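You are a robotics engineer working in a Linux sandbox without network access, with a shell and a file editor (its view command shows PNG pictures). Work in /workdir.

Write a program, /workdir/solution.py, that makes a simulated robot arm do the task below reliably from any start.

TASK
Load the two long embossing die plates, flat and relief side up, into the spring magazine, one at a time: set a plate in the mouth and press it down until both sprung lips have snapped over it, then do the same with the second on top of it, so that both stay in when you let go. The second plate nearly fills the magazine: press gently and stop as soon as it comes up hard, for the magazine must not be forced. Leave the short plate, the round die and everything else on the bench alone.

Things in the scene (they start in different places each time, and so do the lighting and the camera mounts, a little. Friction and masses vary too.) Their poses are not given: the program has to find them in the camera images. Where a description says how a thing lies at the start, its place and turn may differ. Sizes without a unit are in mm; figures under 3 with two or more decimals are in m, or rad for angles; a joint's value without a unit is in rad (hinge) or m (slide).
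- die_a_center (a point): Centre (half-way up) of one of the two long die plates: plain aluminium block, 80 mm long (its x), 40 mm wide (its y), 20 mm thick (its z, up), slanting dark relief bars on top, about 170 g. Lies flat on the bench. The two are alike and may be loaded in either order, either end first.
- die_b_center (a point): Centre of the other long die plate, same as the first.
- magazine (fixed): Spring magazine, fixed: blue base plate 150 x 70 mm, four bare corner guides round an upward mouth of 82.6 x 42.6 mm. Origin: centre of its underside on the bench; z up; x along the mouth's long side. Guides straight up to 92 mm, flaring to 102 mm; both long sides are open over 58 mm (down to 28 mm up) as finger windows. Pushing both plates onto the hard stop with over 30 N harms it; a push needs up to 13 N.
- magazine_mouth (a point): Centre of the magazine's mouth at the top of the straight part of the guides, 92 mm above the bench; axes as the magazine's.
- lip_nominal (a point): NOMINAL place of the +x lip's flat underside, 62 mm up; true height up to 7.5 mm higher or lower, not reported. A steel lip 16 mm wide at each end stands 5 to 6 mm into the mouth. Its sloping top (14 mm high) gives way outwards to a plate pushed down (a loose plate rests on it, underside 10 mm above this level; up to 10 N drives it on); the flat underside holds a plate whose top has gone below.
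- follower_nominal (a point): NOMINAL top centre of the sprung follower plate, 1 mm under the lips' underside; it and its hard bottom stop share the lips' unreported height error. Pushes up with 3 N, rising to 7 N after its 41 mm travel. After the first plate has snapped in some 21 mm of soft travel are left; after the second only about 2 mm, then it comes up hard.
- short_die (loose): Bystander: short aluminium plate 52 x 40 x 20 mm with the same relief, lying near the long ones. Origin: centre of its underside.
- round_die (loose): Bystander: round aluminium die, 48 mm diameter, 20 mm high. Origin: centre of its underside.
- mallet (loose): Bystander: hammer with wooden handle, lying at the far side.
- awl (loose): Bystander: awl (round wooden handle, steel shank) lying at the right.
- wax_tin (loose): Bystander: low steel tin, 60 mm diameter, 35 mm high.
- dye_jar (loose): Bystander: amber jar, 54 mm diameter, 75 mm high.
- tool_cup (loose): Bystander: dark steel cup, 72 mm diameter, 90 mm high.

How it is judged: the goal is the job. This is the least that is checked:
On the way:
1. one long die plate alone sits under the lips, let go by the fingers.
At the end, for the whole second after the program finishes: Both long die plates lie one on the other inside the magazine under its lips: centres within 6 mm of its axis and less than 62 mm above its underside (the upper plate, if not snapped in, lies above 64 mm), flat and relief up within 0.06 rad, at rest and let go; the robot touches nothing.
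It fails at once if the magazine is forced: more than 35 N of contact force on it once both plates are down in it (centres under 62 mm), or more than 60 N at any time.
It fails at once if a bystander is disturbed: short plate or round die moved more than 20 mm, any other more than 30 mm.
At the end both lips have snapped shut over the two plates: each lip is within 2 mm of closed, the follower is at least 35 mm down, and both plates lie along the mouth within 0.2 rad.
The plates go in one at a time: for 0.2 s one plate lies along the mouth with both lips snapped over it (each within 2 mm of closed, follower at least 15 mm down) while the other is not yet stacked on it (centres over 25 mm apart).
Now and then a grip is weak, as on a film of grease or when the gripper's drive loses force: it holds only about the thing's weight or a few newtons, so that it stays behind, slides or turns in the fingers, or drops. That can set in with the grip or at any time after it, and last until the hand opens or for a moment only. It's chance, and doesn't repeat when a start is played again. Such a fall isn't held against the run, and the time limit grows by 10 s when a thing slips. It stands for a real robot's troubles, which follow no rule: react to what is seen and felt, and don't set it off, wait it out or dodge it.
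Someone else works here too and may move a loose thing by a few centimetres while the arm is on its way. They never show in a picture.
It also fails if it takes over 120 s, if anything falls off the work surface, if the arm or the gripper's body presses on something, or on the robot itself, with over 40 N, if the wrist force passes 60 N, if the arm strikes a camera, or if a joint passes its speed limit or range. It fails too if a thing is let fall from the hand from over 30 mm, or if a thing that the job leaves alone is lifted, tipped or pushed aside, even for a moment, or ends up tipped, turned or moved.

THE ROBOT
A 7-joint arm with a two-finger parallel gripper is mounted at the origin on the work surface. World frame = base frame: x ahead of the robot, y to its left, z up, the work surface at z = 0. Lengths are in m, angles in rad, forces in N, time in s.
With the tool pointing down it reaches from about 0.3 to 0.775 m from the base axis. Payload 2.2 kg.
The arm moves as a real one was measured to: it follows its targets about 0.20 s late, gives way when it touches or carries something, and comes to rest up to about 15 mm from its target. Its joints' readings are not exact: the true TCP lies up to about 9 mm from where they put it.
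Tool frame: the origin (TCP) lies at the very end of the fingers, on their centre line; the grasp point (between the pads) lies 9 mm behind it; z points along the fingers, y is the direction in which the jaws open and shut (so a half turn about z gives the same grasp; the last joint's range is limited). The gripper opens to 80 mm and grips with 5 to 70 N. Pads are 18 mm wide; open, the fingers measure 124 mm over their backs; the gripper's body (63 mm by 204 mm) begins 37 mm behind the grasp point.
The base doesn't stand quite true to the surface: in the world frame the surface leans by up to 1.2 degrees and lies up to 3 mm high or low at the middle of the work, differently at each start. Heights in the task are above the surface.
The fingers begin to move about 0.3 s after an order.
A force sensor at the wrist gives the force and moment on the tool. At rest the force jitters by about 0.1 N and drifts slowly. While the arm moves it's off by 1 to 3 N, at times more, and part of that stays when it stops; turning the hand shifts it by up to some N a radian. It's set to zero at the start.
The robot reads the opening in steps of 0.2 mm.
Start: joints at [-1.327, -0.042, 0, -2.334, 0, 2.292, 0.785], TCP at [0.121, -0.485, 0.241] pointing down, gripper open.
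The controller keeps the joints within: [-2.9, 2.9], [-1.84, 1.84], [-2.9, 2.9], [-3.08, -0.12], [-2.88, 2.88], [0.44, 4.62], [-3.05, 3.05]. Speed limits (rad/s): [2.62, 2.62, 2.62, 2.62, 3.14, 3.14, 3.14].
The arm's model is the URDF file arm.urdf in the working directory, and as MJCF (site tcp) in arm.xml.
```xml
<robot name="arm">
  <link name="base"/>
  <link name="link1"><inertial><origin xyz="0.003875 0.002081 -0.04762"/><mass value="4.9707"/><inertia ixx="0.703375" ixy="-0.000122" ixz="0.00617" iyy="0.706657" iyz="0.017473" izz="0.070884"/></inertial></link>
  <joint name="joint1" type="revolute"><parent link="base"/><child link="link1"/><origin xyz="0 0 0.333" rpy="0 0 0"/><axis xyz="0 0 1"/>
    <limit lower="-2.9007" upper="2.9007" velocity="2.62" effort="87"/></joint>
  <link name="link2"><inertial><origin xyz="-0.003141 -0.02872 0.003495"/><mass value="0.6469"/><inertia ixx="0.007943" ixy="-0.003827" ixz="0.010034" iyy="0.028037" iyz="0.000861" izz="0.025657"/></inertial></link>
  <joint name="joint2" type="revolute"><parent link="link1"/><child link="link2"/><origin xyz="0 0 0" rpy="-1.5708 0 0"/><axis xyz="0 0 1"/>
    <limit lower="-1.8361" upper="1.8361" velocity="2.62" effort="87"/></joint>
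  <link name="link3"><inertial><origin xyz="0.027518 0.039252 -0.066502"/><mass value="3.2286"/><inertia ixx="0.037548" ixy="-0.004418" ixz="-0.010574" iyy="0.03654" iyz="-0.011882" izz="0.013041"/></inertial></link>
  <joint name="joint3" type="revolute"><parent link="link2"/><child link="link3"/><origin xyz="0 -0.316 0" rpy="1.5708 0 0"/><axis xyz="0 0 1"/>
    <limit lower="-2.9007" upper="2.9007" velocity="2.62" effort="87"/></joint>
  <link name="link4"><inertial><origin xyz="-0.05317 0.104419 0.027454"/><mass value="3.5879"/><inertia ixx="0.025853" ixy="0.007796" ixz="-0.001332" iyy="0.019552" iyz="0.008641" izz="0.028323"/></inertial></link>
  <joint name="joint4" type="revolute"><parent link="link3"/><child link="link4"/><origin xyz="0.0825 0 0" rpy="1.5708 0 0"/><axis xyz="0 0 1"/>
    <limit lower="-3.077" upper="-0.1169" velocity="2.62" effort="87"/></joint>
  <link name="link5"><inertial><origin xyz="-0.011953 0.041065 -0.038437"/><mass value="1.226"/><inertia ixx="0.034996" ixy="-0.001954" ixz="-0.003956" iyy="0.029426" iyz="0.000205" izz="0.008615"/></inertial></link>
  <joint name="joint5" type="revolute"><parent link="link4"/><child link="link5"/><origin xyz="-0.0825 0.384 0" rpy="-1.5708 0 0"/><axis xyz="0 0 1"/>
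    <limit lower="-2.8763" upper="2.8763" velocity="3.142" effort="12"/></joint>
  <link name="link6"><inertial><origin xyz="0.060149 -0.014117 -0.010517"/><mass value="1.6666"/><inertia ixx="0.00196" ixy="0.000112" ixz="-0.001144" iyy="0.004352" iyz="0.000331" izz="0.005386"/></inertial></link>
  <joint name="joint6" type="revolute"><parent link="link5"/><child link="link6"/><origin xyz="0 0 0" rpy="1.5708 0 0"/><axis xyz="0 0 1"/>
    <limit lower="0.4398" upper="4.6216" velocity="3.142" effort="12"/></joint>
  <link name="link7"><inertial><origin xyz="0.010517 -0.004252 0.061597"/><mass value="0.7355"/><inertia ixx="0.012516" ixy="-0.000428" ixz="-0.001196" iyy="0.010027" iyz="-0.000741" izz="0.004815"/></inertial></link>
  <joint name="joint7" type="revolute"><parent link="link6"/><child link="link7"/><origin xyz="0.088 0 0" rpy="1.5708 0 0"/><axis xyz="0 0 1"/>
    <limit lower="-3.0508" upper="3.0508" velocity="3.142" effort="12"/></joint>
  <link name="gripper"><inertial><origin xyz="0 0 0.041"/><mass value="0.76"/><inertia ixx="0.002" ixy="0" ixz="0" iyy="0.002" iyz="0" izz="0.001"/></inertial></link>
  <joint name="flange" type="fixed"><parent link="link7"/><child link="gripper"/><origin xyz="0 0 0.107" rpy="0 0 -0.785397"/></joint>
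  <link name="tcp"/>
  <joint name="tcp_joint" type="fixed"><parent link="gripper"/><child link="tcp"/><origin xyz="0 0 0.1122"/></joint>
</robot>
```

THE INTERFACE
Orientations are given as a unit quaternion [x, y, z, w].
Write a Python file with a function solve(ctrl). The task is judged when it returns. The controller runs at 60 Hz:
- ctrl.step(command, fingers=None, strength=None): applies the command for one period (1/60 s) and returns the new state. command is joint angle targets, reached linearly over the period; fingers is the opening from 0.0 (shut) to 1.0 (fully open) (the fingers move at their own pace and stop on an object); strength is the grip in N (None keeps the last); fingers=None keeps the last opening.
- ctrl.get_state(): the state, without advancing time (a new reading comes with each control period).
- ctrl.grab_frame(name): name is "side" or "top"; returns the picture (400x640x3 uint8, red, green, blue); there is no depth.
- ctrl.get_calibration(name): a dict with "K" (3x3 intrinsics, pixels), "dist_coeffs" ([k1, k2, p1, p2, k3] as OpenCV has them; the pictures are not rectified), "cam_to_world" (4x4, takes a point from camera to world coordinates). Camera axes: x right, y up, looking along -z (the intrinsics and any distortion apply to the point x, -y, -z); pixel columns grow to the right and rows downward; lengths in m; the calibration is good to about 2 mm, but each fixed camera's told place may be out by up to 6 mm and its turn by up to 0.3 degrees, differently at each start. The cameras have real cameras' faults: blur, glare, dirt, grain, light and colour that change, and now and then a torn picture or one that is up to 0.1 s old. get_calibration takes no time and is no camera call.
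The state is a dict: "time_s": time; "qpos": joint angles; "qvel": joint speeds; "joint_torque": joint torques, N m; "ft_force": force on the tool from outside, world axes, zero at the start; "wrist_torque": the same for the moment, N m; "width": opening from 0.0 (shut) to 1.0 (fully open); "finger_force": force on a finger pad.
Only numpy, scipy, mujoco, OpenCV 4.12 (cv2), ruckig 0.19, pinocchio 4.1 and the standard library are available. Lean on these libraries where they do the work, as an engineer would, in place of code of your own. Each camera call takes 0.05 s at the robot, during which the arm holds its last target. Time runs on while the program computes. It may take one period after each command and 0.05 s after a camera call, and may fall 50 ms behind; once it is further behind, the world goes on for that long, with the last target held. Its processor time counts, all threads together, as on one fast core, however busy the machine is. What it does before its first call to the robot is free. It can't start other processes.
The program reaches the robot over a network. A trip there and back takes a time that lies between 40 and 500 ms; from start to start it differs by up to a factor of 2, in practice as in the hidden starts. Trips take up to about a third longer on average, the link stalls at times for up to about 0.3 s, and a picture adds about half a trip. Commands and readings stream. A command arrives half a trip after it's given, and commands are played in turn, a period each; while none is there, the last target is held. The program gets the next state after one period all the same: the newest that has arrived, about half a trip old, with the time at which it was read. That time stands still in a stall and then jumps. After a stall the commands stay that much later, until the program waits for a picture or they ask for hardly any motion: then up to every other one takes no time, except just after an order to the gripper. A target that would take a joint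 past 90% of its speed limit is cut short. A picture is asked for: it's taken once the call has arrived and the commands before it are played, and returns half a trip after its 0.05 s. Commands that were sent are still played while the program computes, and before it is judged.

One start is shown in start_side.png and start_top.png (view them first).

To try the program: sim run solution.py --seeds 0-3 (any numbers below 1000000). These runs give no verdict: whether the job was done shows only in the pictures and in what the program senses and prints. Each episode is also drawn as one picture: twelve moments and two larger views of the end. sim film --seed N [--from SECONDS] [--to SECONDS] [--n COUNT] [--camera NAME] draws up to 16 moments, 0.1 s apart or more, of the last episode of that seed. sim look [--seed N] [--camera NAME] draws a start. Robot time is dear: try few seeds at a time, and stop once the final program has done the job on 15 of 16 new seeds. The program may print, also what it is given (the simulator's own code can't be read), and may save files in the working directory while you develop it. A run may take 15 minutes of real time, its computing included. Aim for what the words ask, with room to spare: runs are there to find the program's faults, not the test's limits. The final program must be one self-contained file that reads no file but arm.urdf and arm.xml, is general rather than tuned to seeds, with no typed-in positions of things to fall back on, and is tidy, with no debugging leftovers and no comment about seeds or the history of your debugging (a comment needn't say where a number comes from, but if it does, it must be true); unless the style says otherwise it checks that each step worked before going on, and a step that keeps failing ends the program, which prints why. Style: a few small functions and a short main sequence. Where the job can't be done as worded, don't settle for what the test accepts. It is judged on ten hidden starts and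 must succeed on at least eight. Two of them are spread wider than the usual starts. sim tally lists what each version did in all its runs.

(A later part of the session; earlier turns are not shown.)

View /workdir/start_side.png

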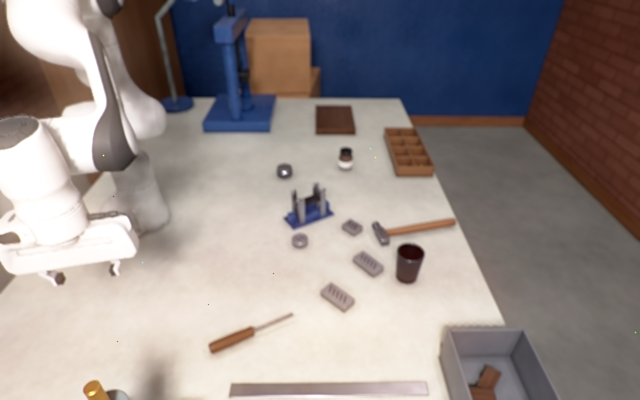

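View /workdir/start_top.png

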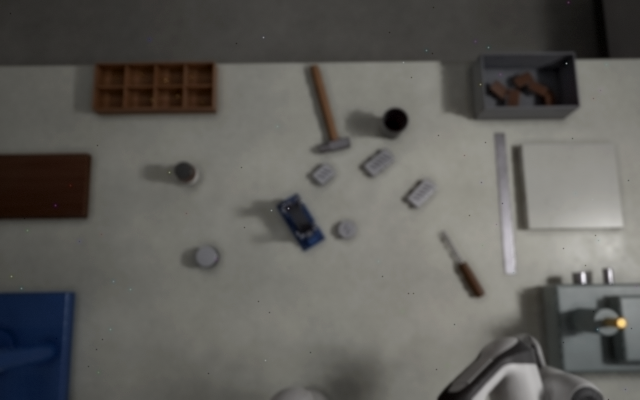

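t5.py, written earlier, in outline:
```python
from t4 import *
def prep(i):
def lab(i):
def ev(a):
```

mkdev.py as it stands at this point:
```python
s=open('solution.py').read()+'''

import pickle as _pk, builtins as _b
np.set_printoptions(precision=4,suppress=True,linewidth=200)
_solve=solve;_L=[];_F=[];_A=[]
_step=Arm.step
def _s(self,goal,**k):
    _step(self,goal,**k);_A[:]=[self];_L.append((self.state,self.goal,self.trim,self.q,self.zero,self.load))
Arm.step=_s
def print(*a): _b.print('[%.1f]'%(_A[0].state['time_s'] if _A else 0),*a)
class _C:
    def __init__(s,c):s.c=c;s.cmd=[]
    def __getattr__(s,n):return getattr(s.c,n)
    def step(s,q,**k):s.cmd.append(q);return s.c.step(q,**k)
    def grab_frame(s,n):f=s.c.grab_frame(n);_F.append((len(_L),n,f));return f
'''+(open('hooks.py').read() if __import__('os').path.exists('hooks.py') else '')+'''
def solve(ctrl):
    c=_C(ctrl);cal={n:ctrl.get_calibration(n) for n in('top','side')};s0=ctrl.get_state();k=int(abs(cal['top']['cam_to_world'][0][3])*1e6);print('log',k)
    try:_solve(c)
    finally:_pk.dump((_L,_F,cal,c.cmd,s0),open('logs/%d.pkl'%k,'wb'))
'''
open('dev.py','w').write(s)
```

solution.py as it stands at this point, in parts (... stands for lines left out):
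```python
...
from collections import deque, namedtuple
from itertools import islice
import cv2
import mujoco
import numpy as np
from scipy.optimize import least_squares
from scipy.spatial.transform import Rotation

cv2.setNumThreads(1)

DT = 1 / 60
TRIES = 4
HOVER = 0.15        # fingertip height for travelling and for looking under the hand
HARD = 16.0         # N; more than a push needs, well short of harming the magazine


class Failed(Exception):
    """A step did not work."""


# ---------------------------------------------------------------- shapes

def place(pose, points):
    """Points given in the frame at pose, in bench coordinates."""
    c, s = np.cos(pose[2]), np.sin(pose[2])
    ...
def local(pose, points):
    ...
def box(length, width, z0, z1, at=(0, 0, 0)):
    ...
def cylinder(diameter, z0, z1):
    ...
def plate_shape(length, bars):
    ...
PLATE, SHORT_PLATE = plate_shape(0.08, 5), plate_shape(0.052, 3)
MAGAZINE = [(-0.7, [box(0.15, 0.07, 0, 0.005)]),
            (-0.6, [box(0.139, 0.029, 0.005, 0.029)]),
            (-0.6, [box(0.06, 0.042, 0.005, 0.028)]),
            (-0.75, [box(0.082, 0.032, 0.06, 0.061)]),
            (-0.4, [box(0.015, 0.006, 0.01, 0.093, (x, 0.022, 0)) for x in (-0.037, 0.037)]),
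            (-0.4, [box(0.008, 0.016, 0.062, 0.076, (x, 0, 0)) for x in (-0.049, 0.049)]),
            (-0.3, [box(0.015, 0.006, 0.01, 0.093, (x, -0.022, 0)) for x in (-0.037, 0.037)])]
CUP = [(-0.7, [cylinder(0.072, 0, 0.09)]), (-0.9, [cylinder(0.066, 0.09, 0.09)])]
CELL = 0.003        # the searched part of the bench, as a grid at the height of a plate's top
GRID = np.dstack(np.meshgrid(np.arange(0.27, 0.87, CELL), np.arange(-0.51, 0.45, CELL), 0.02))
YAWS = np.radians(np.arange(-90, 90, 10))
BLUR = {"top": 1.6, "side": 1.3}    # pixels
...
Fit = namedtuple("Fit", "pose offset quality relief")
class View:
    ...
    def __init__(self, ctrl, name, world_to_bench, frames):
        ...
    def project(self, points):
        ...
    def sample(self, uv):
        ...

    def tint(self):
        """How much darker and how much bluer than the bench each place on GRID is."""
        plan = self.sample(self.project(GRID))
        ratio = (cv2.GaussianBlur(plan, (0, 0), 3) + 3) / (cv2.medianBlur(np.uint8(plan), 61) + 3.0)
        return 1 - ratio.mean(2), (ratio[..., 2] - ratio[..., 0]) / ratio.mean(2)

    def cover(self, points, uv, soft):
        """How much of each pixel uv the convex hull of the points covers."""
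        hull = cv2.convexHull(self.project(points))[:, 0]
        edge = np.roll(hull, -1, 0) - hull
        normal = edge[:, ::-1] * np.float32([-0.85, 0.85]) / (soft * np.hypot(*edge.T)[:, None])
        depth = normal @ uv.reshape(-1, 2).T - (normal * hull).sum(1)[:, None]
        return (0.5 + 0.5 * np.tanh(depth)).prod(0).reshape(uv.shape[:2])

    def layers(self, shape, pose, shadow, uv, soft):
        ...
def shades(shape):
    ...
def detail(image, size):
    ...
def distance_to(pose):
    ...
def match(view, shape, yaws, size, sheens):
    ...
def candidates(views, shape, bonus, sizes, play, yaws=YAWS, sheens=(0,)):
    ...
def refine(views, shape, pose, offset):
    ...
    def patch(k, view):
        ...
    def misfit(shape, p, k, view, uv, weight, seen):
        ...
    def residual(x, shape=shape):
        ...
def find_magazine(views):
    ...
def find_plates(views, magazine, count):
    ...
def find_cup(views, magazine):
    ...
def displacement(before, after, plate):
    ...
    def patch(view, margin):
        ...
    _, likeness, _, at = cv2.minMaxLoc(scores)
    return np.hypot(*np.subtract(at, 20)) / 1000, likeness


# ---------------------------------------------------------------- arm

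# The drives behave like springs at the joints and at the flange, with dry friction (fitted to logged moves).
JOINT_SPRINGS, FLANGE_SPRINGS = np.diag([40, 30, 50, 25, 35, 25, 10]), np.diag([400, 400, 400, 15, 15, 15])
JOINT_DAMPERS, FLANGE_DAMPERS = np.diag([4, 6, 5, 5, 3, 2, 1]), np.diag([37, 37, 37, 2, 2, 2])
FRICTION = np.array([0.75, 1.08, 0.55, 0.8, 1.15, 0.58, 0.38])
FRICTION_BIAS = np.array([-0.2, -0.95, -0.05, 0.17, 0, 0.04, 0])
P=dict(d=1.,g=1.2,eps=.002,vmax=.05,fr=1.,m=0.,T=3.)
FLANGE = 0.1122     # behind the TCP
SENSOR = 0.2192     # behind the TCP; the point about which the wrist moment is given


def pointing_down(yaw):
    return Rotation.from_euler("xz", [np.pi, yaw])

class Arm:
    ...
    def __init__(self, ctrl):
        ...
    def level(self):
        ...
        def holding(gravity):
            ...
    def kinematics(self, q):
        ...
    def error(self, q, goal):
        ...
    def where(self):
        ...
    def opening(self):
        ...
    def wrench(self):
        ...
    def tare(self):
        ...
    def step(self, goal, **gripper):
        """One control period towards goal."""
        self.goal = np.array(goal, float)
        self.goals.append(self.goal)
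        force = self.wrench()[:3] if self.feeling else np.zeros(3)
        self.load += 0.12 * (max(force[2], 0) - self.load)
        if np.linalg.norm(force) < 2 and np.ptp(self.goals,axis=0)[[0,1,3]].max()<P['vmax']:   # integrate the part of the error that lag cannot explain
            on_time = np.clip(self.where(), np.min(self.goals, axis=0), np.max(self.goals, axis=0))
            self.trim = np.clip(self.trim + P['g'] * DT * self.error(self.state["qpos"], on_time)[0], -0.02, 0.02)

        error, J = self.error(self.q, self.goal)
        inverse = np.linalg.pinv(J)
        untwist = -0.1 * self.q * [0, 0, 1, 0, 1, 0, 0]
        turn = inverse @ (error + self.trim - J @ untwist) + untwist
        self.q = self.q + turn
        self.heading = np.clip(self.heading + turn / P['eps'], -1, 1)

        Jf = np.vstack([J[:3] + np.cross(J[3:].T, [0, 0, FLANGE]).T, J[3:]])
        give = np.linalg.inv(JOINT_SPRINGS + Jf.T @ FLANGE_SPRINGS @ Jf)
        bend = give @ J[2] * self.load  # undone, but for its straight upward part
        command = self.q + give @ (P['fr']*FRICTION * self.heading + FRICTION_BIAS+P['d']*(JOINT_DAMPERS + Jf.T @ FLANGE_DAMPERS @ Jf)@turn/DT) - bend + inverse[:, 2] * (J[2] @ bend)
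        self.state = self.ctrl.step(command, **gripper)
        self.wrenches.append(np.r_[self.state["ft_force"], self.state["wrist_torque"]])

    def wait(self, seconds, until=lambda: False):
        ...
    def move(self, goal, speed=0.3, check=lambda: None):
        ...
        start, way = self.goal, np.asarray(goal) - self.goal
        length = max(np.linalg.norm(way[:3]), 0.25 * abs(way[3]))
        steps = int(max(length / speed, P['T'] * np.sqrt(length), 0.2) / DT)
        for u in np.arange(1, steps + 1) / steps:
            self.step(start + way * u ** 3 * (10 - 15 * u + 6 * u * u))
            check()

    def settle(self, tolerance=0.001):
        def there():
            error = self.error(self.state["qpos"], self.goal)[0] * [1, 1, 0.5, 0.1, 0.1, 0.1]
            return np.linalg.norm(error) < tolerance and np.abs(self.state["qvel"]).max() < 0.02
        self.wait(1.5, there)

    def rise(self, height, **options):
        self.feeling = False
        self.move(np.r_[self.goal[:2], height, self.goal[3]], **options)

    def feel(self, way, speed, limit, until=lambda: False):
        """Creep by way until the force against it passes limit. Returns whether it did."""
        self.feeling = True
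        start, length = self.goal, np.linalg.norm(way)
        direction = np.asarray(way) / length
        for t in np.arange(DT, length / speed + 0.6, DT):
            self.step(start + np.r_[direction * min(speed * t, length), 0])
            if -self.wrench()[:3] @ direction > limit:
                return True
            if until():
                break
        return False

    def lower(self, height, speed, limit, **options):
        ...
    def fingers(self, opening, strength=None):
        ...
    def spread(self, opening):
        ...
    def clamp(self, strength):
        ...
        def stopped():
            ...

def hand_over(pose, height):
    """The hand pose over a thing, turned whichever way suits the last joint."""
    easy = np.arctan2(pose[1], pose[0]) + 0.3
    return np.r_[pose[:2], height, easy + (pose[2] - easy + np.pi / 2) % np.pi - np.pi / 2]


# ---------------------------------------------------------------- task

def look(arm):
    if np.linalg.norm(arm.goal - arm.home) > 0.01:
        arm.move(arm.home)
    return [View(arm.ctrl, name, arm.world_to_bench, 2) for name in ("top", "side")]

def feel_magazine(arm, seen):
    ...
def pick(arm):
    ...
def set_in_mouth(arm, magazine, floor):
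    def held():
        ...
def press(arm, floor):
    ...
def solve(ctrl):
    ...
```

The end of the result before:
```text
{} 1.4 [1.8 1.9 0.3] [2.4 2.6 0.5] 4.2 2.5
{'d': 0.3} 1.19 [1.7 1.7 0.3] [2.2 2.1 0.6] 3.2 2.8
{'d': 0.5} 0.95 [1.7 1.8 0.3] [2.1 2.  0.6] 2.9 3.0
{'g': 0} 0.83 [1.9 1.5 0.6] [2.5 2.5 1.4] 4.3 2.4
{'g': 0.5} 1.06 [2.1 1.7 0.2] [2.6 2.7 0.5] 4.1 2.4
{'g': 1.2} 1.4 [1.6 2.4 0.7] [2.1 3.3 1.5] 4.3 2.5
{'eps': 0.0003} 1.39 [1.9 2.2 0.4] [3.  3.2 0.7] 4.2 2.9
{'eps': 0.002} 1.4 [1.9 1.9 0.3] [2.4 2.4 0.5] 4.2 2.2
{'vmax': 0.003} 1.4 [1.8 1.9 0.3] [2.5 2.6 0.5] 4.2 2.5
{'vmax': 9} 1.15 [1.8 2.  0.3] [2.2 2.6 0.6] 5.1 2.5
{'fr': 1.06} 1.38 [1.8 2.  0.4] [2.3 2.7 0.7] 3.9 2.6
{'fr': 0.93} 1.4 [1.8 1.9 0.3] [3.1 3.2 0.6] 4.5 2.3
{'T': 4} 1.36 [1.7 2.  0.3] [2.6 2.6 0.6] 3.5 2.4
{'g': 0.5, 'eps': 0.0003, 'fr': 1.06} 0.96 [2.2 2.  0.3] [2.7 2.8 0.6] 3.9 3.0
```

```bash
cd /workdir; python3 - <<'E'
s=open('solution.py').read()
a=s.index("JOINT_SPRINGS, FL");b=s.index("FRICTION = ")
s=s[:a]+'''JOINT_SPRINGS = np.diag([40, 30, 50, 25, 35, 25, 10])
FLANGE_SPRINGS = np.diag([400, 400, 400, 15, 15, 15])
'''+s[b:]
s=s.replace("P=dict(d=1.,g=1.2,eps=.002,vmax=.05,fr=1.,m=0.,T=3.)\n","")
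s=s.replace('''        if np.linalg.norm(force) < 2 and np.ptp(self.goals,axis=0)[[0,1,3]].max()<P['vmax']:   # integrate the part of the error that lag cannot explain
            on_time = np.clip(self.where(), np.min(self.goals, axis=0), np.max(self.goals, axis=0))
''','''        low, high = np.min(self.goals, axis=0), np.max(self.goals, axis=0)
        if np.linalg.norm(force) < 2 and np.delete(high - low, 2).max() < 0.03:
            on_time = np.clip(self.where(), low, high)  # only the error that lag cannot explain is trimmed
''')
s=s.replace("P['g']","0.6").replace("P['eps']","0.002").replace("P['T']","3.2")
s=s.replace("P['fr']*FRICTION * self.heading + FRICTION_BIAS+P['d']*(JOINT_DAMPERS + Jf.T @ FLANGE_DAMPERS @ Jf)@turn/DT","FRICTION * self.heading + FRICTION_BIAS").replace("self.ctrl.step(command,","self.ctrl.step(command + 0.07 * turn / DT,")
s=s.replace("def settle(self, tolerance=0.001):","def settle(self, tolerance=0.0015):")
s=s.replace('''    def cover(self''','''    def clutter(self):
        """0 where GRID shows bare bench, up to 1 where it shows edges."""
        plan = cv2.GaussianBlur(self.sample(self.project(GRID)).mean(2), (0, 0), 1)
        edges = cv2.GaussianBlur(np.abs(detail(np.log(plan + 5), 3)), (0, 0), 2)
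        return np.clip((edges - 2 * np.median(edges)) / 0.015, 0, 1)

    def cover(self''')
a=s.index("# ---------------------------------------------------------------- task")
s=s[:a]+'''# ---------------------------------------------------------------- scene

class Scene:
    """What the cameras have seen. Poses are the top camera's; adding shift gives the arm's."""

    def __init__(self, arm):
        self.arm, self.side_offset, self.shift = arm, np.zeros(2), np.zeros(3)
        self.views = self.view("top", 2), self.view("side", 2)
        self.magazine, self.side_offset = find_magazine(self.views)
        self.views[1].pose[:2, 3] -= self.side_offset
        self.survey(2)

    def view(self, name, frames):
        view = View(self.arm.ctrl, name, self.arm.world_to_bench, frames)
        if name == "side":
            view.pose[:2, 3] -= self.side_offset
        return view

    def survey(self, count):
        """Find the plates, and the outlines of what is tall enough to meet the gripper's body."""
        guides = np.array([(x, y, 0) for x in np.linspace(-0.055, 0.055, 12) for y in (-0.03, 0.03)])
        cup = find_cup(self.views, self.magazine)
        self.tall = np.vstack([place(self.magazine, guides), place(cup, cylinder(0.08, 0, 0))])
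        self.plates = sorted(find_plates(self.views, self.magazine, count), key=lambda p: self.room(p) < 0)

    def look_again(self, count):
        self.arm.move(self.arm.home)
        self.views = self.view("top", 2), self.view("side", 2)
        self.survey(count)

    def has_moved(self, plate):
        distance, likeness = displacement(self.views[1], self.view("side", 1), plate)
        return distance > 0.0025 or likeness < 0.6

    def room(self, pose):
        """Spare room round the gripper's body with the hand down at pose."""
        return (np.abs(local(pose, self.tall)[:, :2]) - (0.036, 0.108)).max(1).min()

    def way_out(self, plate):
        """The barest way by which to slide a plate to where it can be gripped, and the hand's yaw for that."""
        near = distance_to(plate) < 0.16
        clutter = np.minimum(*(view.clutter() for view in self.views))[near]

        def inside(pose, length, width):
            return (np.abs(local(pose, GRID[near])[:, :2]) < (length / 2, width / 2)).all(1)

        options = []
        for angle in np.arange(24) * np.pi / 12:
            swept = np.zeros(len(clutter), bool)
            for length in np.arange(0.01, 0.11, 0.01):
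                way = length * np.array([np.cos(angle), np.sin(angle), 0])
                swept |= inside(plate + way, 0.095, 0.055)
                if self.room(plate + way) > 0.008 and 0.36 < np.hypot(*(plate + way)[:2]) < 0.74:
                    needed = (swept | inside(plate + way, 0.035, 0.1)) & ~inside(plate, 0.095, 0.055)
                    options.append((clutter[needed].sum() + 500 * length, way))
                    break
        if not options:
            raise Failed("a plate is hemmed in")
        way = min(options, key=lambda option: option[0])[1]
        return way, max(YAWS, key=lambda yaw: min(self.room(np.r_[p[:2], yaw]) for p in (plate, plate + way)))


# ---------------------------------------------------------------- task

def feel_magazine(arm, seen):
    """Touch both edges of the finger windows, then pinch the follower. Returns the magazine's pose."""
    above = hand_over(seen, 0.122)
    along = np.array([np.cos(above[3]), np.sin(above[3]), 0])
    arm.fingers(0.046)
    arm.move(above)
    arm.settle(0.003)
    arm.tare()
    if arm.lower(0.082, 0.04, 4):
        raise Failed("the fingers landed on the magazine's guides")
    edges = []
    for way in (along, -along):
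        if not arm.feel(0.065 * way, 0.025, 3):
            raise Failed("felt no guide where the magazine was seen")
        edges.append(arm.where()[:3])
        arm.move(np.r_[edges[-1] - 0.015 * way, above[3]])
    if not 0.025 < (edges[0] - edges[1]) @ along < 0.048:
        raise Failed("the finger windows did not feel right")
    centre = np.mean(edges, axis=0)
    arm.fingers(0.078)
    arm.move(np.r_[centre, above[3]])
    arm.spread(0.078)
    arm.lower(0.047, 0.04, 4)
    if not 0.03 < arm.clamp(20) < 0.042:
        raise Failed("felt no follower where the magazine was seen")
    pulled = arm.where()[:3] - centre
    centre += pulled - along * (pulled @ along)
    arm.fingers(0.056)
    arm.move(np.r_[centre, above[3]])
    arm.spread(0.056)
    arm.rise(HOVER)
    return np.r_[centre[:2], above[3]]


def touch_down(arm, height):
    """Lower the fingertips onto a surface expected at height. Returns where it was."""
    arm.tare()
    if not arm.lower(height + 0.032, 0.09, 6, linger=0):
        arm.lower(height - 0.02, 0.025, 3)
    found = arm.where()[2]
    if abs(found - height) > 0.012:
        raise Failed(f"the hand stopped {1000 * (found - height):.0f} mm above where it should")
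    return found


def slide(arm, way):
    """Drag the plate under the shut fingers along the bench."""
    touch_down(arm, 0.02)
    arm.wait(0.4)
    blocked = arm.feel(way, 0.035, 8)
    arm.move(np.r_[arm.where()[:3], arm.goal[3]])
    arm.rise(HOVER)
    if blocked:
        raise Failed("the plate would not slide")


def approach(arm, scene, count):
    """Bring the open hand over a plate that is still where it was seen and can be gripped."""
    for _ in range(TRIES):
        if not scene.plates:
            print("No plate in sight.")
        else:
            plate = scene.plates[0]
            way, yaw = scene.way_out(plate) if scene.room(plate) < 0 else (None, plate[2])
            arm.fingers(0.056 if way is None else 0)
            arm.move(hand_over(np.r_[plate[:2], yaw] + scene.shift, HOVER))
            arm.settle(0.003)
            if scene.has_moved(plate):
                print("The plate has been moved.")
            elif way is None:
                return
            else:
                print("Sliding the plate to where it can be gripped.")
                slide(arm, way)
        scene.look_again(count)
    raise GaveUp("found no plate that could be gripped")


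def pick(arm):
    """Grip the plate under the hand. Returns the heights of the bench and of the fingertips over it."""
    bench = touch_down(arm, 0)
    arm.rise(bench + 0.002)
    if abs(arm.clamp(50) - 0.04) > 0.003:
        raise Failed("missed the plate")
    return bench, arm.where()[2] - bench


def set_in_mouth(arm, magazine, base):
    """Carry the plate over and set it on the lips. base: fingertip height with the plate on the bench."""
    def held():
        if arm.opening() < 0.035:
            raise Failed("the plate slipped out of the fingers")

    def inside():
        return arm.where()[2] < base + 0.087

    arm.rise(base + 0.13, check=held)
    above = hand_over(magazine, base + 0.125)
    along = np.array([np.cos(above[3]), np.sin(above[3]), 0])
    for _ in range(TRIES):
        arm.move(above, speed=0.25, check=held)
        arm.settle()
        held()
        arm.tare()
        arm.lower(base + 0.055, 0.025, 9, until=lambda: inside() and arm.wrench()[2] > 2.5)
        if inside():
            arm.fingers(0.056)
            arm.move(np.r_[arm.where()[:3], above[3]])
            arm.spread(0.056)
            return
        force, moment = np.split(arm.wrench(), 2)
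        lever = np.cross([0, 0, 1], moment + np.cross([0, 0, SENSOR], force)) @ along
        print("The plate caught on the guides.")
        arm.rise(above[2])
        above[:3] -= 0.004 * np.sign(lever) * along
    raise GaveUp("the plate will not enter the mouth")


def fetch(arm, scene, magazine, count):
    """Get one of the count plates on the bench into the mouth. Returns the bench's height."""
    bench = 0.0
    for _ in range(TRIES):
        try:
            approach(arm, scene, count)
            bench, grip = pick(arm)
            set_in_mouth(arm, magazine, bench + grip)
            scene.plates.pop(0)
            return bench
        except Failed as trouble:
            print(f"Trouble: {trouble}.")
            arm.spread(0.056)
            arm.rise(HOVER)
            over_mouth = np.linalg.norm(arm.goal[:2] - magazine[:2]) < 0.03
            scene.look_again(count)
            if over_mouth and len(scene.plates) < count:    # it fell into the mouth
                arm.move(hand_over(magazine, HOVER))
                return bench
    raise GaveUp("could not bring a plate to the magazine")


def press(arm, magazine, bench, lips):
    """Press the plate in the mouth under the lips, whose height is None if not yet known. Returns it."""
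    def top(start):
        arm.move(hand_over(magazine, start))
        arm.spread(0)
        arm.settle(0.004)
        arm.tare()
        if not arm.lower(bench + 0.035, 0.025, 2):
            raise GaveUp("there is no plate in the magazine")
        return arm.where()[2]

    loose = top(bench + 0.109)
    if lips is not None and loose < lips + 0.005:
        raise GaveUp("the second plate is not in the magazine")
    for _ in range(TRIES):
        # The lips close 30 mm down. The first plate goes a little further, the second comes up hard.
        deep = loose - 0.034 if lips is None else lips - 0.008
        arm.lower(deep - 0.045, 0.015, HARD, until=lambda: arm.where()[2] < deep)
        arm.rise(arm.where()[2] + 0.022)
        height = top(arm.goal[2])
        if height < (loose - 0.016 if lips is None else lips + 0.002):
            arm.rise(HOVER)
            return height
        print("The plate came up again.")
    raise GaveUp("the lips will not close over the plate")


def retry(arm, step):
    for _ in range(TRIES):
        try:
            return step()
        except Failed as trouble:
            print(f"Trouble: {trouble}.")
            arm.spread(0.056)
            arm.rise(max(HOVER, arm.goal[2]))
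    raise GaveUp("cannot locate the magazine")


def solve(ctrl):
    arm = Arm(ctrl)
    try:
        scene = retry(arm, lambda: Scene(arm))
        magazine = retry(arm, lambda: feel_magazine(arm, scene.magazine))
        scene.shift[:2] = (magazine - scene.magazine)[:2]
        lips = None
        for count in (2, 1):
            bench = fetch(arm, scene, magazine, count)
            lips = press(arm, magazine, bench, lips)
        print("Both plates are under the lips.")
    except (Failed, GaveUp) as why:
        print(f"Stopped: {why}.")
        arm.rise(max(HOVER, arm.goal[2]))
    arm.wait(0.5)
'''
s=s.replace('''    """A step did not work."""
''','''    """A step did not work, and may be tried again."""


class GaveUp(Exception):
    """There is no use in going on."""
''')
s=s.replace("limit, until=lambda: False):\n        \"\"\"Creep","limit, until=lambda: False, linger=0.6):\n        \"\"\"Creep").replace("length / speed + 0.6","length / speed + DT + linger").replace("HARD = 16.0 ","HARD = 14.5 ")
open('solution.py','w').write(s)
E
cat > t8.py <<'E'
from t5 import *
PRE=pickle.load(open('pre.pkl','rb'))
def one(i):
    V,m=PRE[i];s=Scene.__new__(Scene);s.views=V;s.magazine=m;t=time.process_time();s.survey(2);t=time.process_time()-t
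    v=norm(V[0].sample(V[0].project(GRID))).copy();cl=np.minimum(V[0].clutter(),V[1].clutter());v[...,2]=np.maximum(v[...,2],cl*255);v[...,0]=v[...,0]*(1-cl)
    def dr(p,b,col):cv2.polylines(v,[cv2.convexHull(((place(p,b)[:,:2]-GRID[0,0,:2])/CELL).astype(np.int32))],1,col)
    for p in s.plates:
        dr(p,box(.08,.04,0,0),(0,200,0))
        if s.room(p)<0:
            w,y=s.way_out(p);dr(p+w,box(.08,.04,0,0),(255,0,0));dr(np.r_[p[:2],y],box(.063,.204,0,0),(0,0,0))
    for x in s.tall:cv2.circle(v,tuple(((x[:2]-GRID[0,0,:2])/CELL).astype(int)),1,(255,255,0))
    cv2.putText(v,str(i),(2,14),0,.5,(255,0,0));L=lab(i)
    return '%d t%.1f n%d err %s room %s'%(i,t,len(s.plates),[round(min(np.hypot(*(p-l)[:2]) for l in L)*1e3,1).item() for p in s.plates],[round(s.room(p)*1e3) for p in s.plates]),v
if __name__=='__main__':
    r=Pool(4).map(one,range(40))
    for s,_ in r:print(s)
    T=[x[1] for x in r];cv2.imwrite('z.png',cv2.vconcat([cv2.hconcat(T[r*10:r*10+10]) for r in range(4)]))
E
OMP_NUM_THREADS=1 python3 t8.py
```

View /workdir/z.png

```text
0 t1.3 n2 err [0.5, 0.2] room [111, 104]
1 t1.4 n2 err [3.1, 3.0] room [58, 181]
2 t1.0 n2 err [0.3, 1.2] room [56, 134]
3 t1.3 n2 err [1.0, 0.8] room [189, 113]
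4 t1.2 n2 err [0.2, 0.2] room [126, 6]
5 t1.4 n2 err [0.2, 1.8] room [59, 185]
6 t1.4 n2 err [0.3, 1.2] room [145, 63]
7 t1.1 n2 err [0.6, 0.7] room [182, -24]
8 t1.2 n2 err [0.1, 0.5] room [134, 173]
9 t1.3 n2 err [0.5, 0.7] room [63, 10]
10 t1.2 n2 err [0.2, 0.2] room [68, 8]
11 t1.8 n2 err [0.4, 0.4] room [45, 61]
12 t1.3 n2 err [0.3, 0.5] room [112, 125]
13 t1.2 n2 err [0.4, 0.8] room [252, 179]
14 t1.4 n2 err [1.4, 2.6] room [199, 74]
15 t1.3 n2 err [0.6, 0.6] room [47, 52]
16 t1.2 n2 err [1.0, 1.1] room [36, 113]
17 t1.1 n2 err [0.7, 0.6] room [110, 37]
18 t1.6 n2 err [0.7, 1.2] room [75, 215]
19 t1.1 n2 err [0.3, 0.2] room [52, 97]
20 t1.2 n2 err [0.6, 1.0] room [92, 100]
21 t2.6 n1 err [0.5] room [147]
22 t1.1 n2 err [1.7, 1.0] room [135, -34]
23 t1.1 n2 err [0.4, 0.3] room [23, 218]
24 t1.3 n2 err [0.1, 0.3] room [214, 224]
25 t1.5 n2 err [0.2, 0.2] room [7, 89]
26 t1.1 n2 err [0.4, 0.9] room [21, 43]
27 t1.3 n2 err [0.7, 0.2] room [219, 144]
28 t1.2 n2 err [0.3, 1.0] room [78, 2]
29 t1.1 n2 err [0.4, 0.1] room [165, -33]
30 t1.3 n2 err [0.4, 1.1] room [87, 77]
31 t1.2 n2 err [0.5, 0.7] room [134, 154]
32 t1.3 n2 err [0.5, 0.4] room [98, 188]
33 t1.4 n2 err [0.5, 0.3] room [112, 197]
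34 t1.2 n2 err [0.2, 0.2] room [42, 87]
35 t1.2 n2 err [0.5, 0.6] room [78, 123]
36 t1.1 n2 err [0.3, 0.8] room [85, 38]
37 t1.3 n2 err [1.8, 0.1] room [73, -7]
38 t1.4 n2 err [0.9, 0.9] room [56, 102]
39 t1.2 n2 err [0.1, 0.2] room [40, 130]
```

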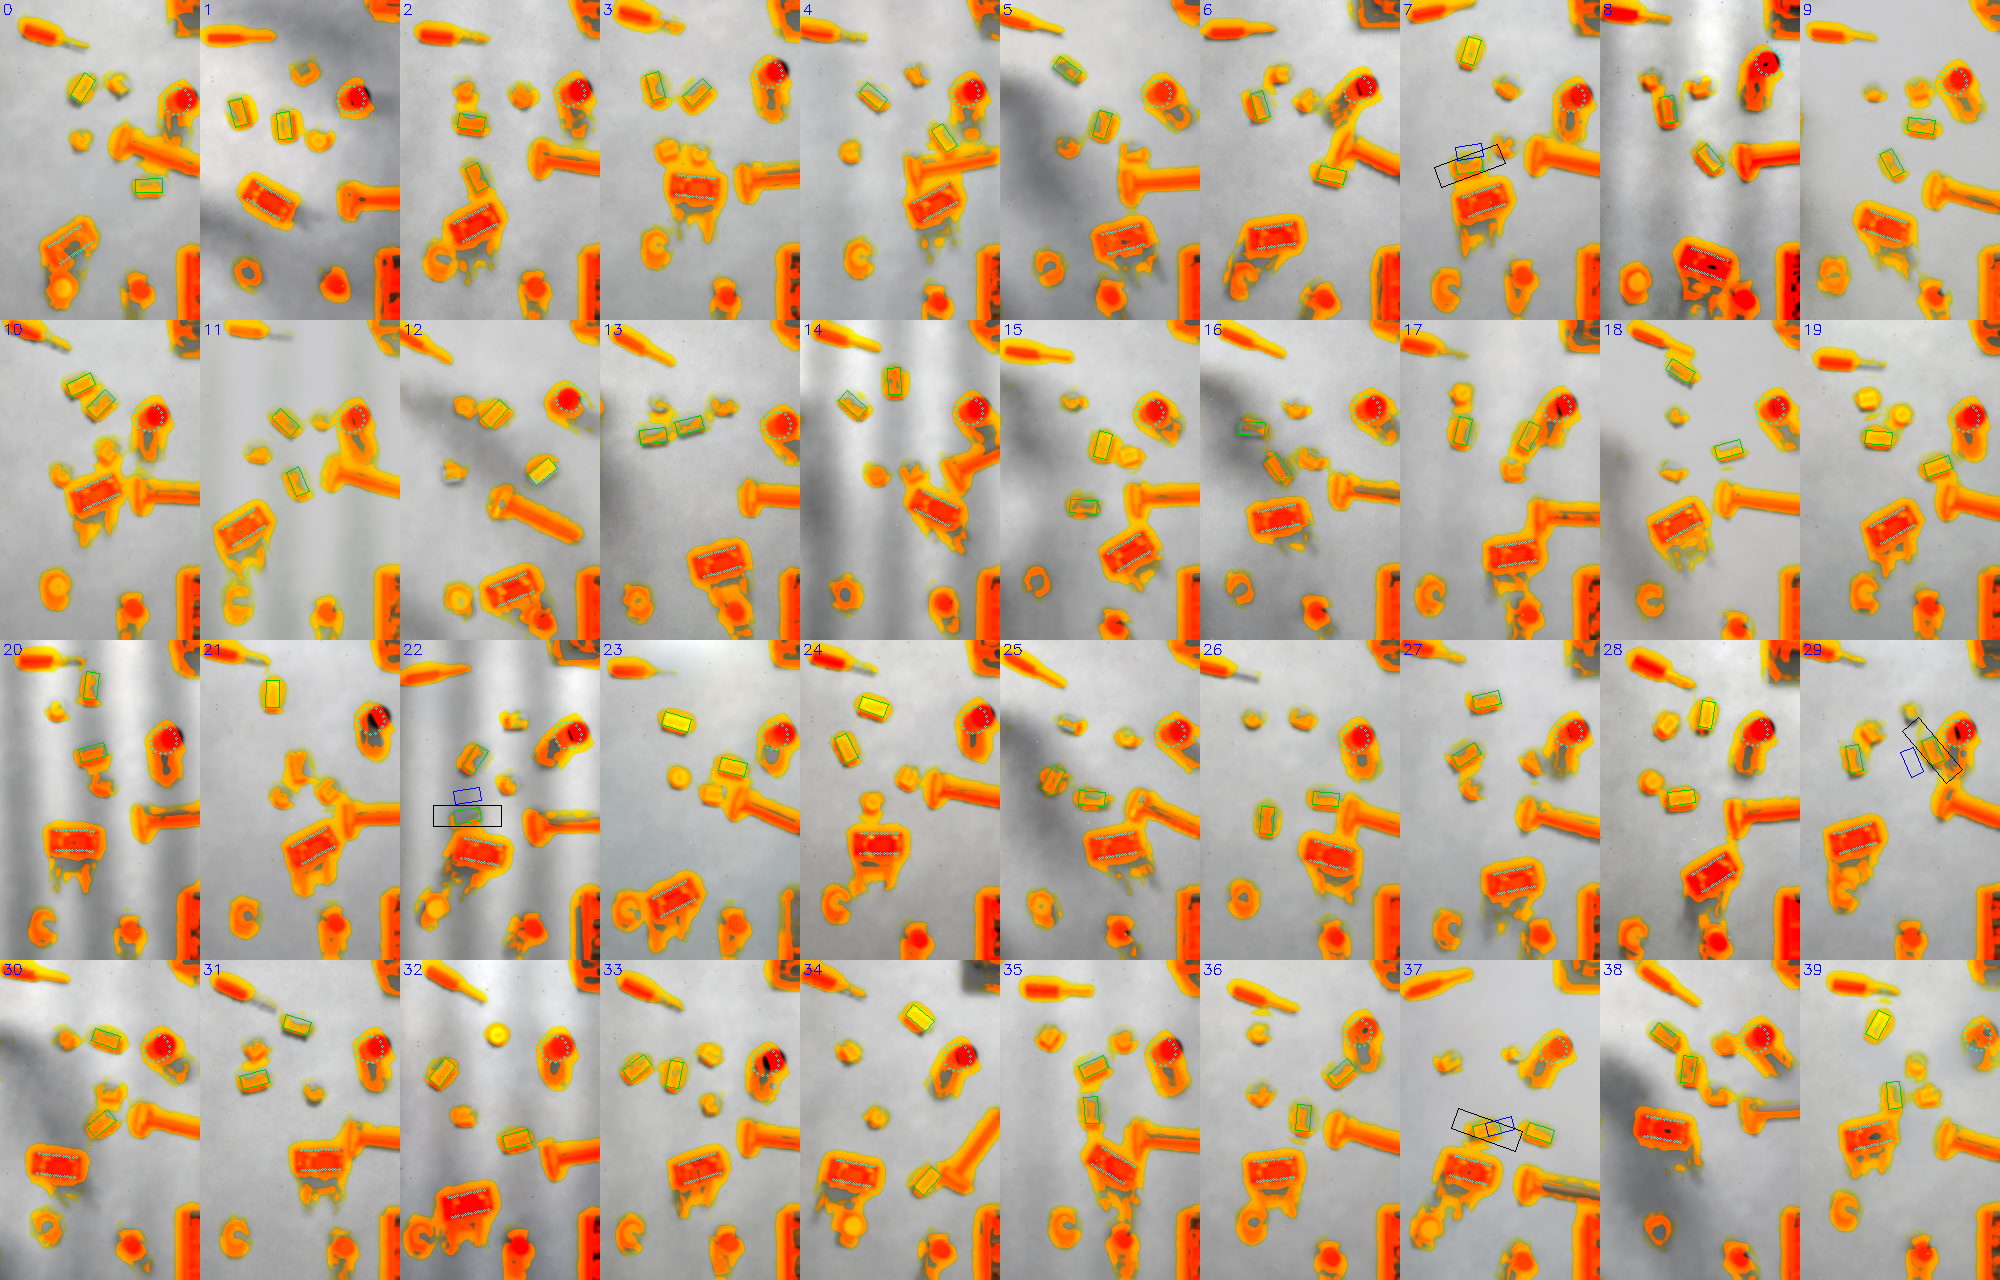

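```bash
cd /workdir; cat > t9.py <<'E'
from t5 import *
import sys
np.set_printoptions(precision=3,suppress=True)
PRE=pickle.load(open('pre.pkl','rb'));o=S.refine
def rf(V,sh,p,off):r=o(V,sh,p,off);print(len(sh[-1][1]),p,off,'->',r);return r
S.refine=rf
for i in map(int,sys.argv[1:]):V,m=PRE[i];print(lab(i));find_plates(V,m,2)
E
python3 t9.py 21 1
cat > hooks.py <<'E'
def _wrap(n,f=lambda r:r):
    g=globals()[n]
    def w(*a,**k):r=g(*a,**k);print(n,f(r),'| at',_A[0].where() if _A else '',_A[0].wrench()[:3].round(1) if _A else '');return r
    globals()[n]=w
for _n in('find_magazine','find_plates','feel_magazine','displacement','pick','set_in_mouth','press','slide'):_wrap(_n)
_feel=Arm.feel
def _f(s,way,speed,limit,**k):
    r=_feel(s,way,speed,limit,**k)
    if limit in(2,9,HARD): print('  feel',limit,r,s.where()*1e3,s.wrench()[:3].round(1))
    return r
Arm.feel=_f
E
python3 mkdev.py; sim run dev.py --seeds 6,7,22,29
```

```text
[array([ 0.489, -0.348, -1.542]), array([ 0.568, -0.134,  1.399])]
5 [ 0.489 -0.348 -1.571] [ 0.003 -0.006] -> Fit(pose=array([ 0.489, -0.348, -1.548]), offset=array([ 0.003, -0.001]), quality=np.float64(0.8919550774722654), relief=np.float64(0.05589361493301902))
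5 [ 0.489 -0.348 -1.548] [ 0.003 -0.001] -> Fit(pose=array([ 0.489, -0.348, -1.55 ]), offset=array([ 0.003, -0.001]), quality=np.float64(0.8920051769931887), relief=np.float64(0.05713010198250763))
3 [ 0.489 -0.348 -1.55 ] [ 0.003 -0.001] -> Fit(pose=array([ 0.49 , -0.36 , -1.568]), offset=array([0.001, 0.01 ]), quality=np.float64(0.7222177254729215), relief=np.float64(0.04218071858473749))
5 [ 0.567 -0.135  1.396] [ 0.003 -0.006] -> Fit(pose=array([ 0.568, -0.134,  1.408]), offset=array([ 0.002, -0.004]), quality=np.float64(0.8444606001851971), relief=np.float64(0.08234392867316251))
5 [ 0.568 -0.134  1.408] [ 0.002 -0.004] -> Fit(pose=array([ 0.568, -0.134,  1.409]), offset=array([ 0.002, -0.003]), quality=np.float64(0.8475606876427113), relief=np.float64(0.08482781434788983))
3 [ 0.568 -0.134  1.409] [ 0.002 -0.003] -> Fit(pose=array([ 0.567, -0.133,  1.422]), offset=array([ 0.002, -0.014]), quality=np.float64(0.8477003086173733), relief=np.float64(0.05804279423004863))
5 [ 0.669  0.387 -1.571] [0.006 0.006] -> Fit(pose=array([ 0.671,  0.382, -1.584]), offset=array([0.007, 0.019]), quality=np.float64(0.605857257421548), relief=np.float64(0.01199688643283836))
5 [ 0.671  0.382 -1.584] [0.007 0.019] -> Fit(pose=array([ 0.672,  0.38 , -1.542]), offset=array([0.007, 0.023]), quality=np.float64(0.6130548444108415), relief=np.float64(0.014773089194706601))
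5 [ 0.672 -0.069 -0.698] [ 0.003 -0.009] -> Fit(pose=array([ 0.671, -0.068, -0.737]), offset=array([-0.   , -0.006]), quality=np.float64(0.5873531759873469), relief=np.float64(0.03625894300905086))
5 [ 0.671 -0.068 -0.737] [-0.    -0.006] -> Fit(pose=array([ 0.671, -0.068, -0.738]), offset=array([ 0.001, -0.007]), quality=np.float64(0.609350488371788), relief=np.float64(0.031824812218954224))
3 [ 0.671 -0.068 -0.738] [ 0.001 -0.007] -> Fit(pose=array([ 0.673, -0.069, -0.752]), offset=array([-0.013,  0.004]), quality=np.float64(0.6106454997501458), relief=np.float64(0.00957240250424457))
5 [ 0.402  0.324 -1.396] [ 0.006 -0.003] -> Fit(pose=array([ 0.402,  0.328, -1.424]), offset=array([ 0.005, -0.019]), quality=np.float64(0.6614083530214827), relief=np.float64(0.022514269317362334))
5 [ 0.402  0.328 -1.424] [ 0.005 -0.019] -> Fit(pose=array([ 0.402,  0.328, -1.43 ]), offset=array([ 0.006, -0.018]), quality=np.float64(0.6630137168039207), relief=np.float64(0.02664242367241415))
5 [ 0.312 -0.447 -1.571] [-0.003  0.009] -> Fit(pose=array([ 0.303, -0.453, -1.327]), offset=array([0.001, 0.024]), quality=np.float64(0.4463527044666419), relief=np.float64(-0.004104282568298756))
5 [ 0.303 -0.453 -1.327] [0.001 0.024] -> Fit(pose=array([ 0.298, -0.454, -1.335]), offset=array([0.006, 0.025]), quality=np.float64(0.5418773086507741), relief=np.float64(0.00022597050423533993))
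[array([ 0.52 , -0.135,  1.484]), array([ 0.384, -0.173,  1.318])]
5 [ 0.522 -0.132  1.396] [ 0.003 -0.009] -> Fit(pose=array([ 0.522, -0.133,  1.476]), offset=array([ 0.   , -0.006]), quality=np.float64(0.7309348282922237), relief=np.float64(0.04682749790262203))
5 [ 0.522 -0.133  1.476] [ 0.    -0.006] -> Fit(pose=array([ 0.523, -0.133,  1.48 ]), offset=array([ 0.   , -0.005]), quality=np.float64(0.7645680206107264), relief=np.float64(0.042419190140417284))
3 [ 0.523 -0.133  1.48 ] [ 0.    -0.005] -> Fit(pose=array([ 0.521, -0.139,  1.479]), offset=array([0.005, 0.007]), quality=np.float64(0.5193446936672153), relief=np.float64(0.01652849751113772))
5 [ 0.387 -0.174  1.396] [ 0.    -0.006] -> Fit(pose=array([ 0.386, -0.171,  1.298]), offset=array([ 0.   , -0.006]), quality=np.float64(0.6281575466829261), relief=np.float64(0.028400929170869116))
5 [ 0.386 -0.171  1.298] [ 0.    -0.006] -> Fit(pose=array([ 0.386, -0.171,  1.292]), offset=array([ 0.001, -0.006]), quality=np.float64(0.6368259672238463), relief=np.float64(0.029904824944858743))
3 [ 0.386 -0.171  1.292] [ 0.001 -0.006] -> Fit(pose=array([ 0.385, -0.171,  1.27 ]), offset=array([ 0.004, -0.001]), quality=np.float64(0.39593208189902174), relief=np.float64(0.020425642151606582))
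seed 6: ran (62.47 s, 2.08 s of it while the program computed)
  peaks (forces smoothed over 0.04 s; joint_speed as a share of its limit): {'wrist_N': 9.73, 'joint_speed': 0.53}
  printed:
    [0.0] log 295819
    [0.0] find_magazine (array([ 0.4951,  0.1986, -0.1425]), array([-0.0002,  0.0202])) | at  
    [0.0] find_plates [array([ 0.4508, -0.1939,  1.2859]), array([0.6666, 0.0144, 0.2343])] | at  
    [16.8] Trouble: felt no follower where the magazine was seen.
    [30.5] Trouble: felt no follower where the magazine was seen.
    [44.0] Trouble: felt no follower where the magazine was seen.
    [58.0] Trouble: felt no follower where the magazine was seen.
    [60.2] Stopped: cannot locate the magazine.
seed 7: ran (91.2 s, 2.88 s of it while the program computed)
  peaks (forces smoothed over 0.04 s; joint_speed as a share of its limit): {'wrist_N': 20.07, 'joint_speed': 0.53}
  printed:
    [0.0] log 250678
    [0.0] find_magazine (array([ 0.5215,  0.0923, -0.3218]), array([-0.0066,  0.0082])) | at  
    [0.0] find_plates [array([ 0.4787, -0.0134, -0.1546]), array([ 0.4823, -0.3573, -1.2728])] | at  
    [19.3] feel_magazine [ 0.5253  0.0939 -0.3218] | at [ 0.5294  0.095   0.0963 -0.3231] [-0.2 -1.1 -0.6]
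    [22.4] displacement (np.float64(0.0), 0.9941502213478088) | at [ 0.4845 -0.3536  0.1493 -1.2726] [ 0.  -0.2 -0.2]
    [27.3] pick (np.float64(0.005419598027335673), np.float64(0.0024101718900220587)) | at [ 0.487  -0.3564  0.0078 -1.2752] [ 0.3 -0.3 -0.3]
    [34.8]   feel 9 False [ 522.2404   94.8941   76.6008 -318.6323] [-2.5  0.7  2.7]
    [35.6] set_in_mouth None | at [ 0.5224  0.0949  0.0784 -0.321 ] [0.2 0.2 2.5]
    [38.8]   feel 2 True [ 526.3614   93.6609   94.1421 -322.5854] [ 0.2 -0.4  2. ]
    [41.1]   feel 14.5 False [ 526.1722   93.7958   60.1326 -322.7722] [ 0.  -0.2  2.8]
    [43.8]   feel 2 True [ 524.7635   93.4184   62.8713 -323.1035] [-0.7  0.7  2.2]
    [44.8] press 0.0628713312072682 | at [ 0.5262  0.0939  0.0719 -0.3195] [-0.   0.5 -1. ]
    [47.5] displacement (np.float64(0.0), 0.9967608451843262) | at [ 0.4837 -0.0118  0.1499  1.2192] [-0.1  0.   0. ]
    [47.5] Sliding the plate to where it can be gripped.
    [54.3] slide None | at [ 0.4926 -0.0499  0.1059  1.2212] [ 0.   0.5 -1.5]
    [56.9] find_plates [array([ 0.478 , -0.0505, -0.1679])] | at [ 0.1419 -0.4466  0.2477 -1.1321] [ 0.3 -0.8 -0.5]
    [63.3] displacement (np.float64(0.0), 0.991773247718811) | at [ 0.4802 -0.0489  0.1488 -0.1684] [ 0.1  0.  -0.1]
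    [68.3] pick (np.float64(0.005582071959744805), np.float64(0.0027773732948599)) | at [ 0.4829 -0.0487  0.0084 -0.1677] [-0.   0.1 -0.2]
    [75.0]   feel 9 False [ 526.3511   93.8825   77.2819 -320.7576] [ 0.5 -0.3  2.8]
    [75.8] set_in_mouth None | at [ 0.5247  0.0939  0.079  -0.3206] [0.3 0.1 1.7]
    [79.0]   feel 2 True [ 525.6473   93.5598   94.3093 -321.8352] [-0.6 -0.6  2.1]
    [82.1]   feel 14.5 True [ 526.4357   93.6482   63.3577 -323.6411] [-3.2 -0.9 14.5]
    [84.5]   feel 2 True [ 524.5476   93.342    65.1652 -322.2394] [-0.7 -0.2  2.4]
    [84.5] The plate came up again.
    [85.7]   feel 14.5 True [ 525.0117   93.1724   63.3794 -322.5602] [-4.6 -2.1 14.6]
    [88.0]   feel 2 True [ 524.5827   93.6027   64.6992 -322.0074] [-0.9 -0.9  2.4]
    [89.0] press 0.06469915529128463 | at [ 0.5253  0.0939  0.0799 -0.3216] [-0.7 -0.3 -0.3]
    [89.0] Both plates are under the lips.
seed 22: ran (97.83 s, 3.9 s of it while the program computed)
  peaks (forces smoothed over 0.04 s; joint_speed as a share of its limit): {'wrist_N': 17.84, 'joint_speed': 0.5}
  printed:
    [0.0] log 286403
    [0.0] find_magazine (array([0.5149, 0.1258, 0.1825]), array([-0.0011,  0.0073])) | at  
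    [0.0] find_plates [array([ 0.4712,  0.0185, -0.1633]), array([ 0.4971, -0.1536, -1.0083])] | at  
    [17.5] feel_magazine [0.5218 0.1267 0.1825] | at [0.5266 0.127  0.1302 0.1831] [-0.7 -0.4 -0.9]
    [20.5] displacement (np.float64(0.0), 0.9963275790214539) | at [ 0.5016 -0.151   0.1494 -1.0077] [-0.3 -0.2 -0.1]
    [25.1] pick (np.float64(0.00234903945388773), np.float64(0.0025381519774555633)) | at [ 0.5051 -0.1531  0.0049 -1.0054] [0.1 0.3 0.1]
    [32.0]   feel 9 False [519.9208 126.2206  76.2122 182.1573] [-2.2 -0.2  2.7]
    [32.8] set_in_mouth None | at [0.52   0.1263 0.0783 0.1821] [-0.2  0.5  2.9]
    [35.6]   feel 2 True [522.7291 126.7754  93.5263 182.0206] [-0.4 -0.7  2.2]
    [38.0]   feel 14.5 False [522.1637 127.1053  59.2246 183.2801] [-0.1  0.   3.1]
    [40.1]   feel 2 True [521.2269 126.7973  64.2635 182.9627] [-1.  -0.2  2.1]
    [41.1] press 0.06426351568795287 | at [0.5234 0.1268 0.108  0.1821] [ 0.4 -0.4 -0.6]
    [43.5] displacement (np.float64(0.0), 0.998191773891449) | at [0.4792 0.019  0.15   1.568 ] [-0.1  0.  -0.2]
    [43.5] Sliding the plate to where it can be gripped.
    [50.9] slide None | at [ 0.488  -0.0358  0.0914  1.5706] [-0.2 -0.  -1.2]
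    [53.7] find_plates [array([ 0.4735, -0.0379, -0.1317])] | at [ 0.1307 -0.4618  0.232  -1.1778] [-0.7 -0.5  1.4]
    [59.5] displacement (np.float64(0.0), 0.9895111322402954) | at [ 0.4797 -0.0368  0.1487 -0.1319] [0.  0.3 0.1]
    [64.0] pick (np.float64(0.0022998378382873275), np.float64(0.002821035442822903)) | at [ 0.4817 -0.0371  0.0051 -0.1321] [0.1 0.  0.6]
    [64.8] Trouble: the plate slipped out of the fingers.
    [69.0] find_plates [array([ 0.4734, -0.0368, -0.1698])] | at [ 0.1289 -0.4633  0.2313 -1.2684] [-0.8 -1.5  0.6]
    [74.9] displacement (np.float64(0.0), 0.986274003982544) | at [ 0.4801 -0.0356  0.1473 -0.1701] [ 0.1 -0.6  0.2]
    [79.5] pick (np.float64(0.002298340666694293), np.float64(0.0018912120548652545)) | at [ 0.4816 -0.036   0.0042 -0.1703] [0.4 0.6 0. ]
    [85.9]   feel 9 False [521.1572 126.455   75.7362 182.5095] [-0.1  0.3  2.8]
    [86.6] set_in_mouth None | at [0.5205 0.1263 0.0779 0.1827] [0.2 0.2 2.4]
    [89.3]   feel 2 True [521.9937 126.7279  93.6827 182.7806] [-0.1 -0.4  2.2]
    [92.6]   feel 14.5 True [522.3299 126.9596  62.7637 182.4101] [-2.3 -0.3 14.6]
    [94.8]   feel 2 True [521.2651 126.773   64.139  182.5341] [-1.2 -0.2  2. ]
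    [95.8] press 0.06413900396466558 | at [0.5232 0.1267 0.1248 0.1815] [0.  1.1 0.2]
    [95.8] Both plates are under the lips.
seed 29: ran (85.46 s, 2.73 s of it while the program computed)
  peaks (forces smoothed over 0.04 s; joint_speed as a share of its limit): {'wrist_N': 19.08, 'joint_speed': 0.64}
  printed:
    [0.0] log 301897
    [0.0] find_magazine (array([ 0.4359,  0.0855, -0.2767]), array([-0.0007,  0.0059])) | at  
    [0.0] find_plates [array([ 0.4344, -0.1538,  1.3753]), array([ 0.6681, -0.178 ,  1.1566])] | at  
    [18.1] feel_magazine [ 0.44    0.0881 -0.2767] | at [ 0.445   0.0894  0.1206 -0.2771] [-0.1  0.1 -0.4]
    [21.0] displacement (np.float64(0.0), 0.9989004731178284) | at [ 0.4372 -0.1499  0.1499  1.3729] [-0.2 -0.6 -0.2]
    [25.7] pick (np.float64(0.004212548914055272), np.float64(0.003173580736762077)) | at [ 0.4397 -0.1514  0.0074  1.3762] [ 0.2 -0.1 -0. ]
    [33.3]   feel 9 False [ 444.0137   86.9539   73.5305 -279.5565] [ 1.4 -0.4  3. ]
    [34.0] set_in_mouth None | at [ 0.4429  0.087   0.0756 -0.2761] [0.1 0.4 1.7]
    [37.1]   feel 2 True [ 440.5092   88.1558   89.9493 -276.4601] [-0.4 -0.7  2.7]
    [39.5]   feel 14.5 False [ 440.2077   88.5331   55.408  -277.0096] [-0.4  0.2  4.1]
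    [41.8]   feel 2 True [ 439.0661   88.0722   60.9097 -275.5756] [-0.1 -0.2  2. ]
    [42.8] press 0.06090974495709543 | at [ 0.4416  0.0887  0.1016 -0.277 ] [ 0.  -1.2 -0.1]
    [45.3] displacement (np.float64(0.0), 0.9971287250518799) | at [ 0.6708 -0.1739  0.1474 -0.6959] [ 0.3 -0.4 -0.1]
    [45.3] Sliding the plate to where it can be gripped.
    [52.5] slide None | at [ 0.6152 -0.1598  0.1263 -0.6987] [-0.  -0.1  0.7]
    [55.0] find_plates [array([ 0.6037, -0.1626,  1.1533])] | at [ 0.1279 -0.4805  0.2288 -1.3135] [-0.3 -0.3  0.1]
    [60.9] displacement (np.float64(0.0), 0.9949445128440857) | at [ 0.6076 -0.1593  0.1482  1.1517] [-0.6 -0.2  0. ]
    [65.5] pick (np.float64(0.005721537973425755), np.float64(0.0014677682969409939)) | at [ 0.6087 -0.16    0.0072  1.153 ] [ 0.5  0.1 -0. ]
    [73.0]   feel 9 False [ 445.2663   86.8407   72.2051 -280.9864] [ 2.3 -0.8  2.5]
    [73.7] set_in_mouth None | at [ 0.4446  0.0865  0.0739 -0.2782] [-0.  -0.1  2.2]
    [77.0]   feel 2 True [ 440.8735   88.2261   89.5601 -277.0217] [-0.7 -0.4  2.5]
    [80.0]   feel 14.5 True [ 441.3559   88.8232   59.1157 -276.8516] [-2.9 -0.4 14.5]
    [82.4]   feel 2 True [ 439.562    87.941    60.2411 -276.2437] [-1.5 -0.4  2.8]
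    [83.4] press 0.06024109021049835 | at [ 0.4418  0.0891  0.1153 -0.2764] [0.3 0.2 0.5]
    [83.4] Both plates are under the lips.
seed 6 drawn, picture: /workdir/pics/film_49_6.png
seed 7 drawn, picture: /workdir/pics/film_49_7.png
seed 22 drawn, picture: /workdir/pics/film_49_22.png
seed 29 drawn, picture: /workdir/pics/film_49_29.png
4 run
```

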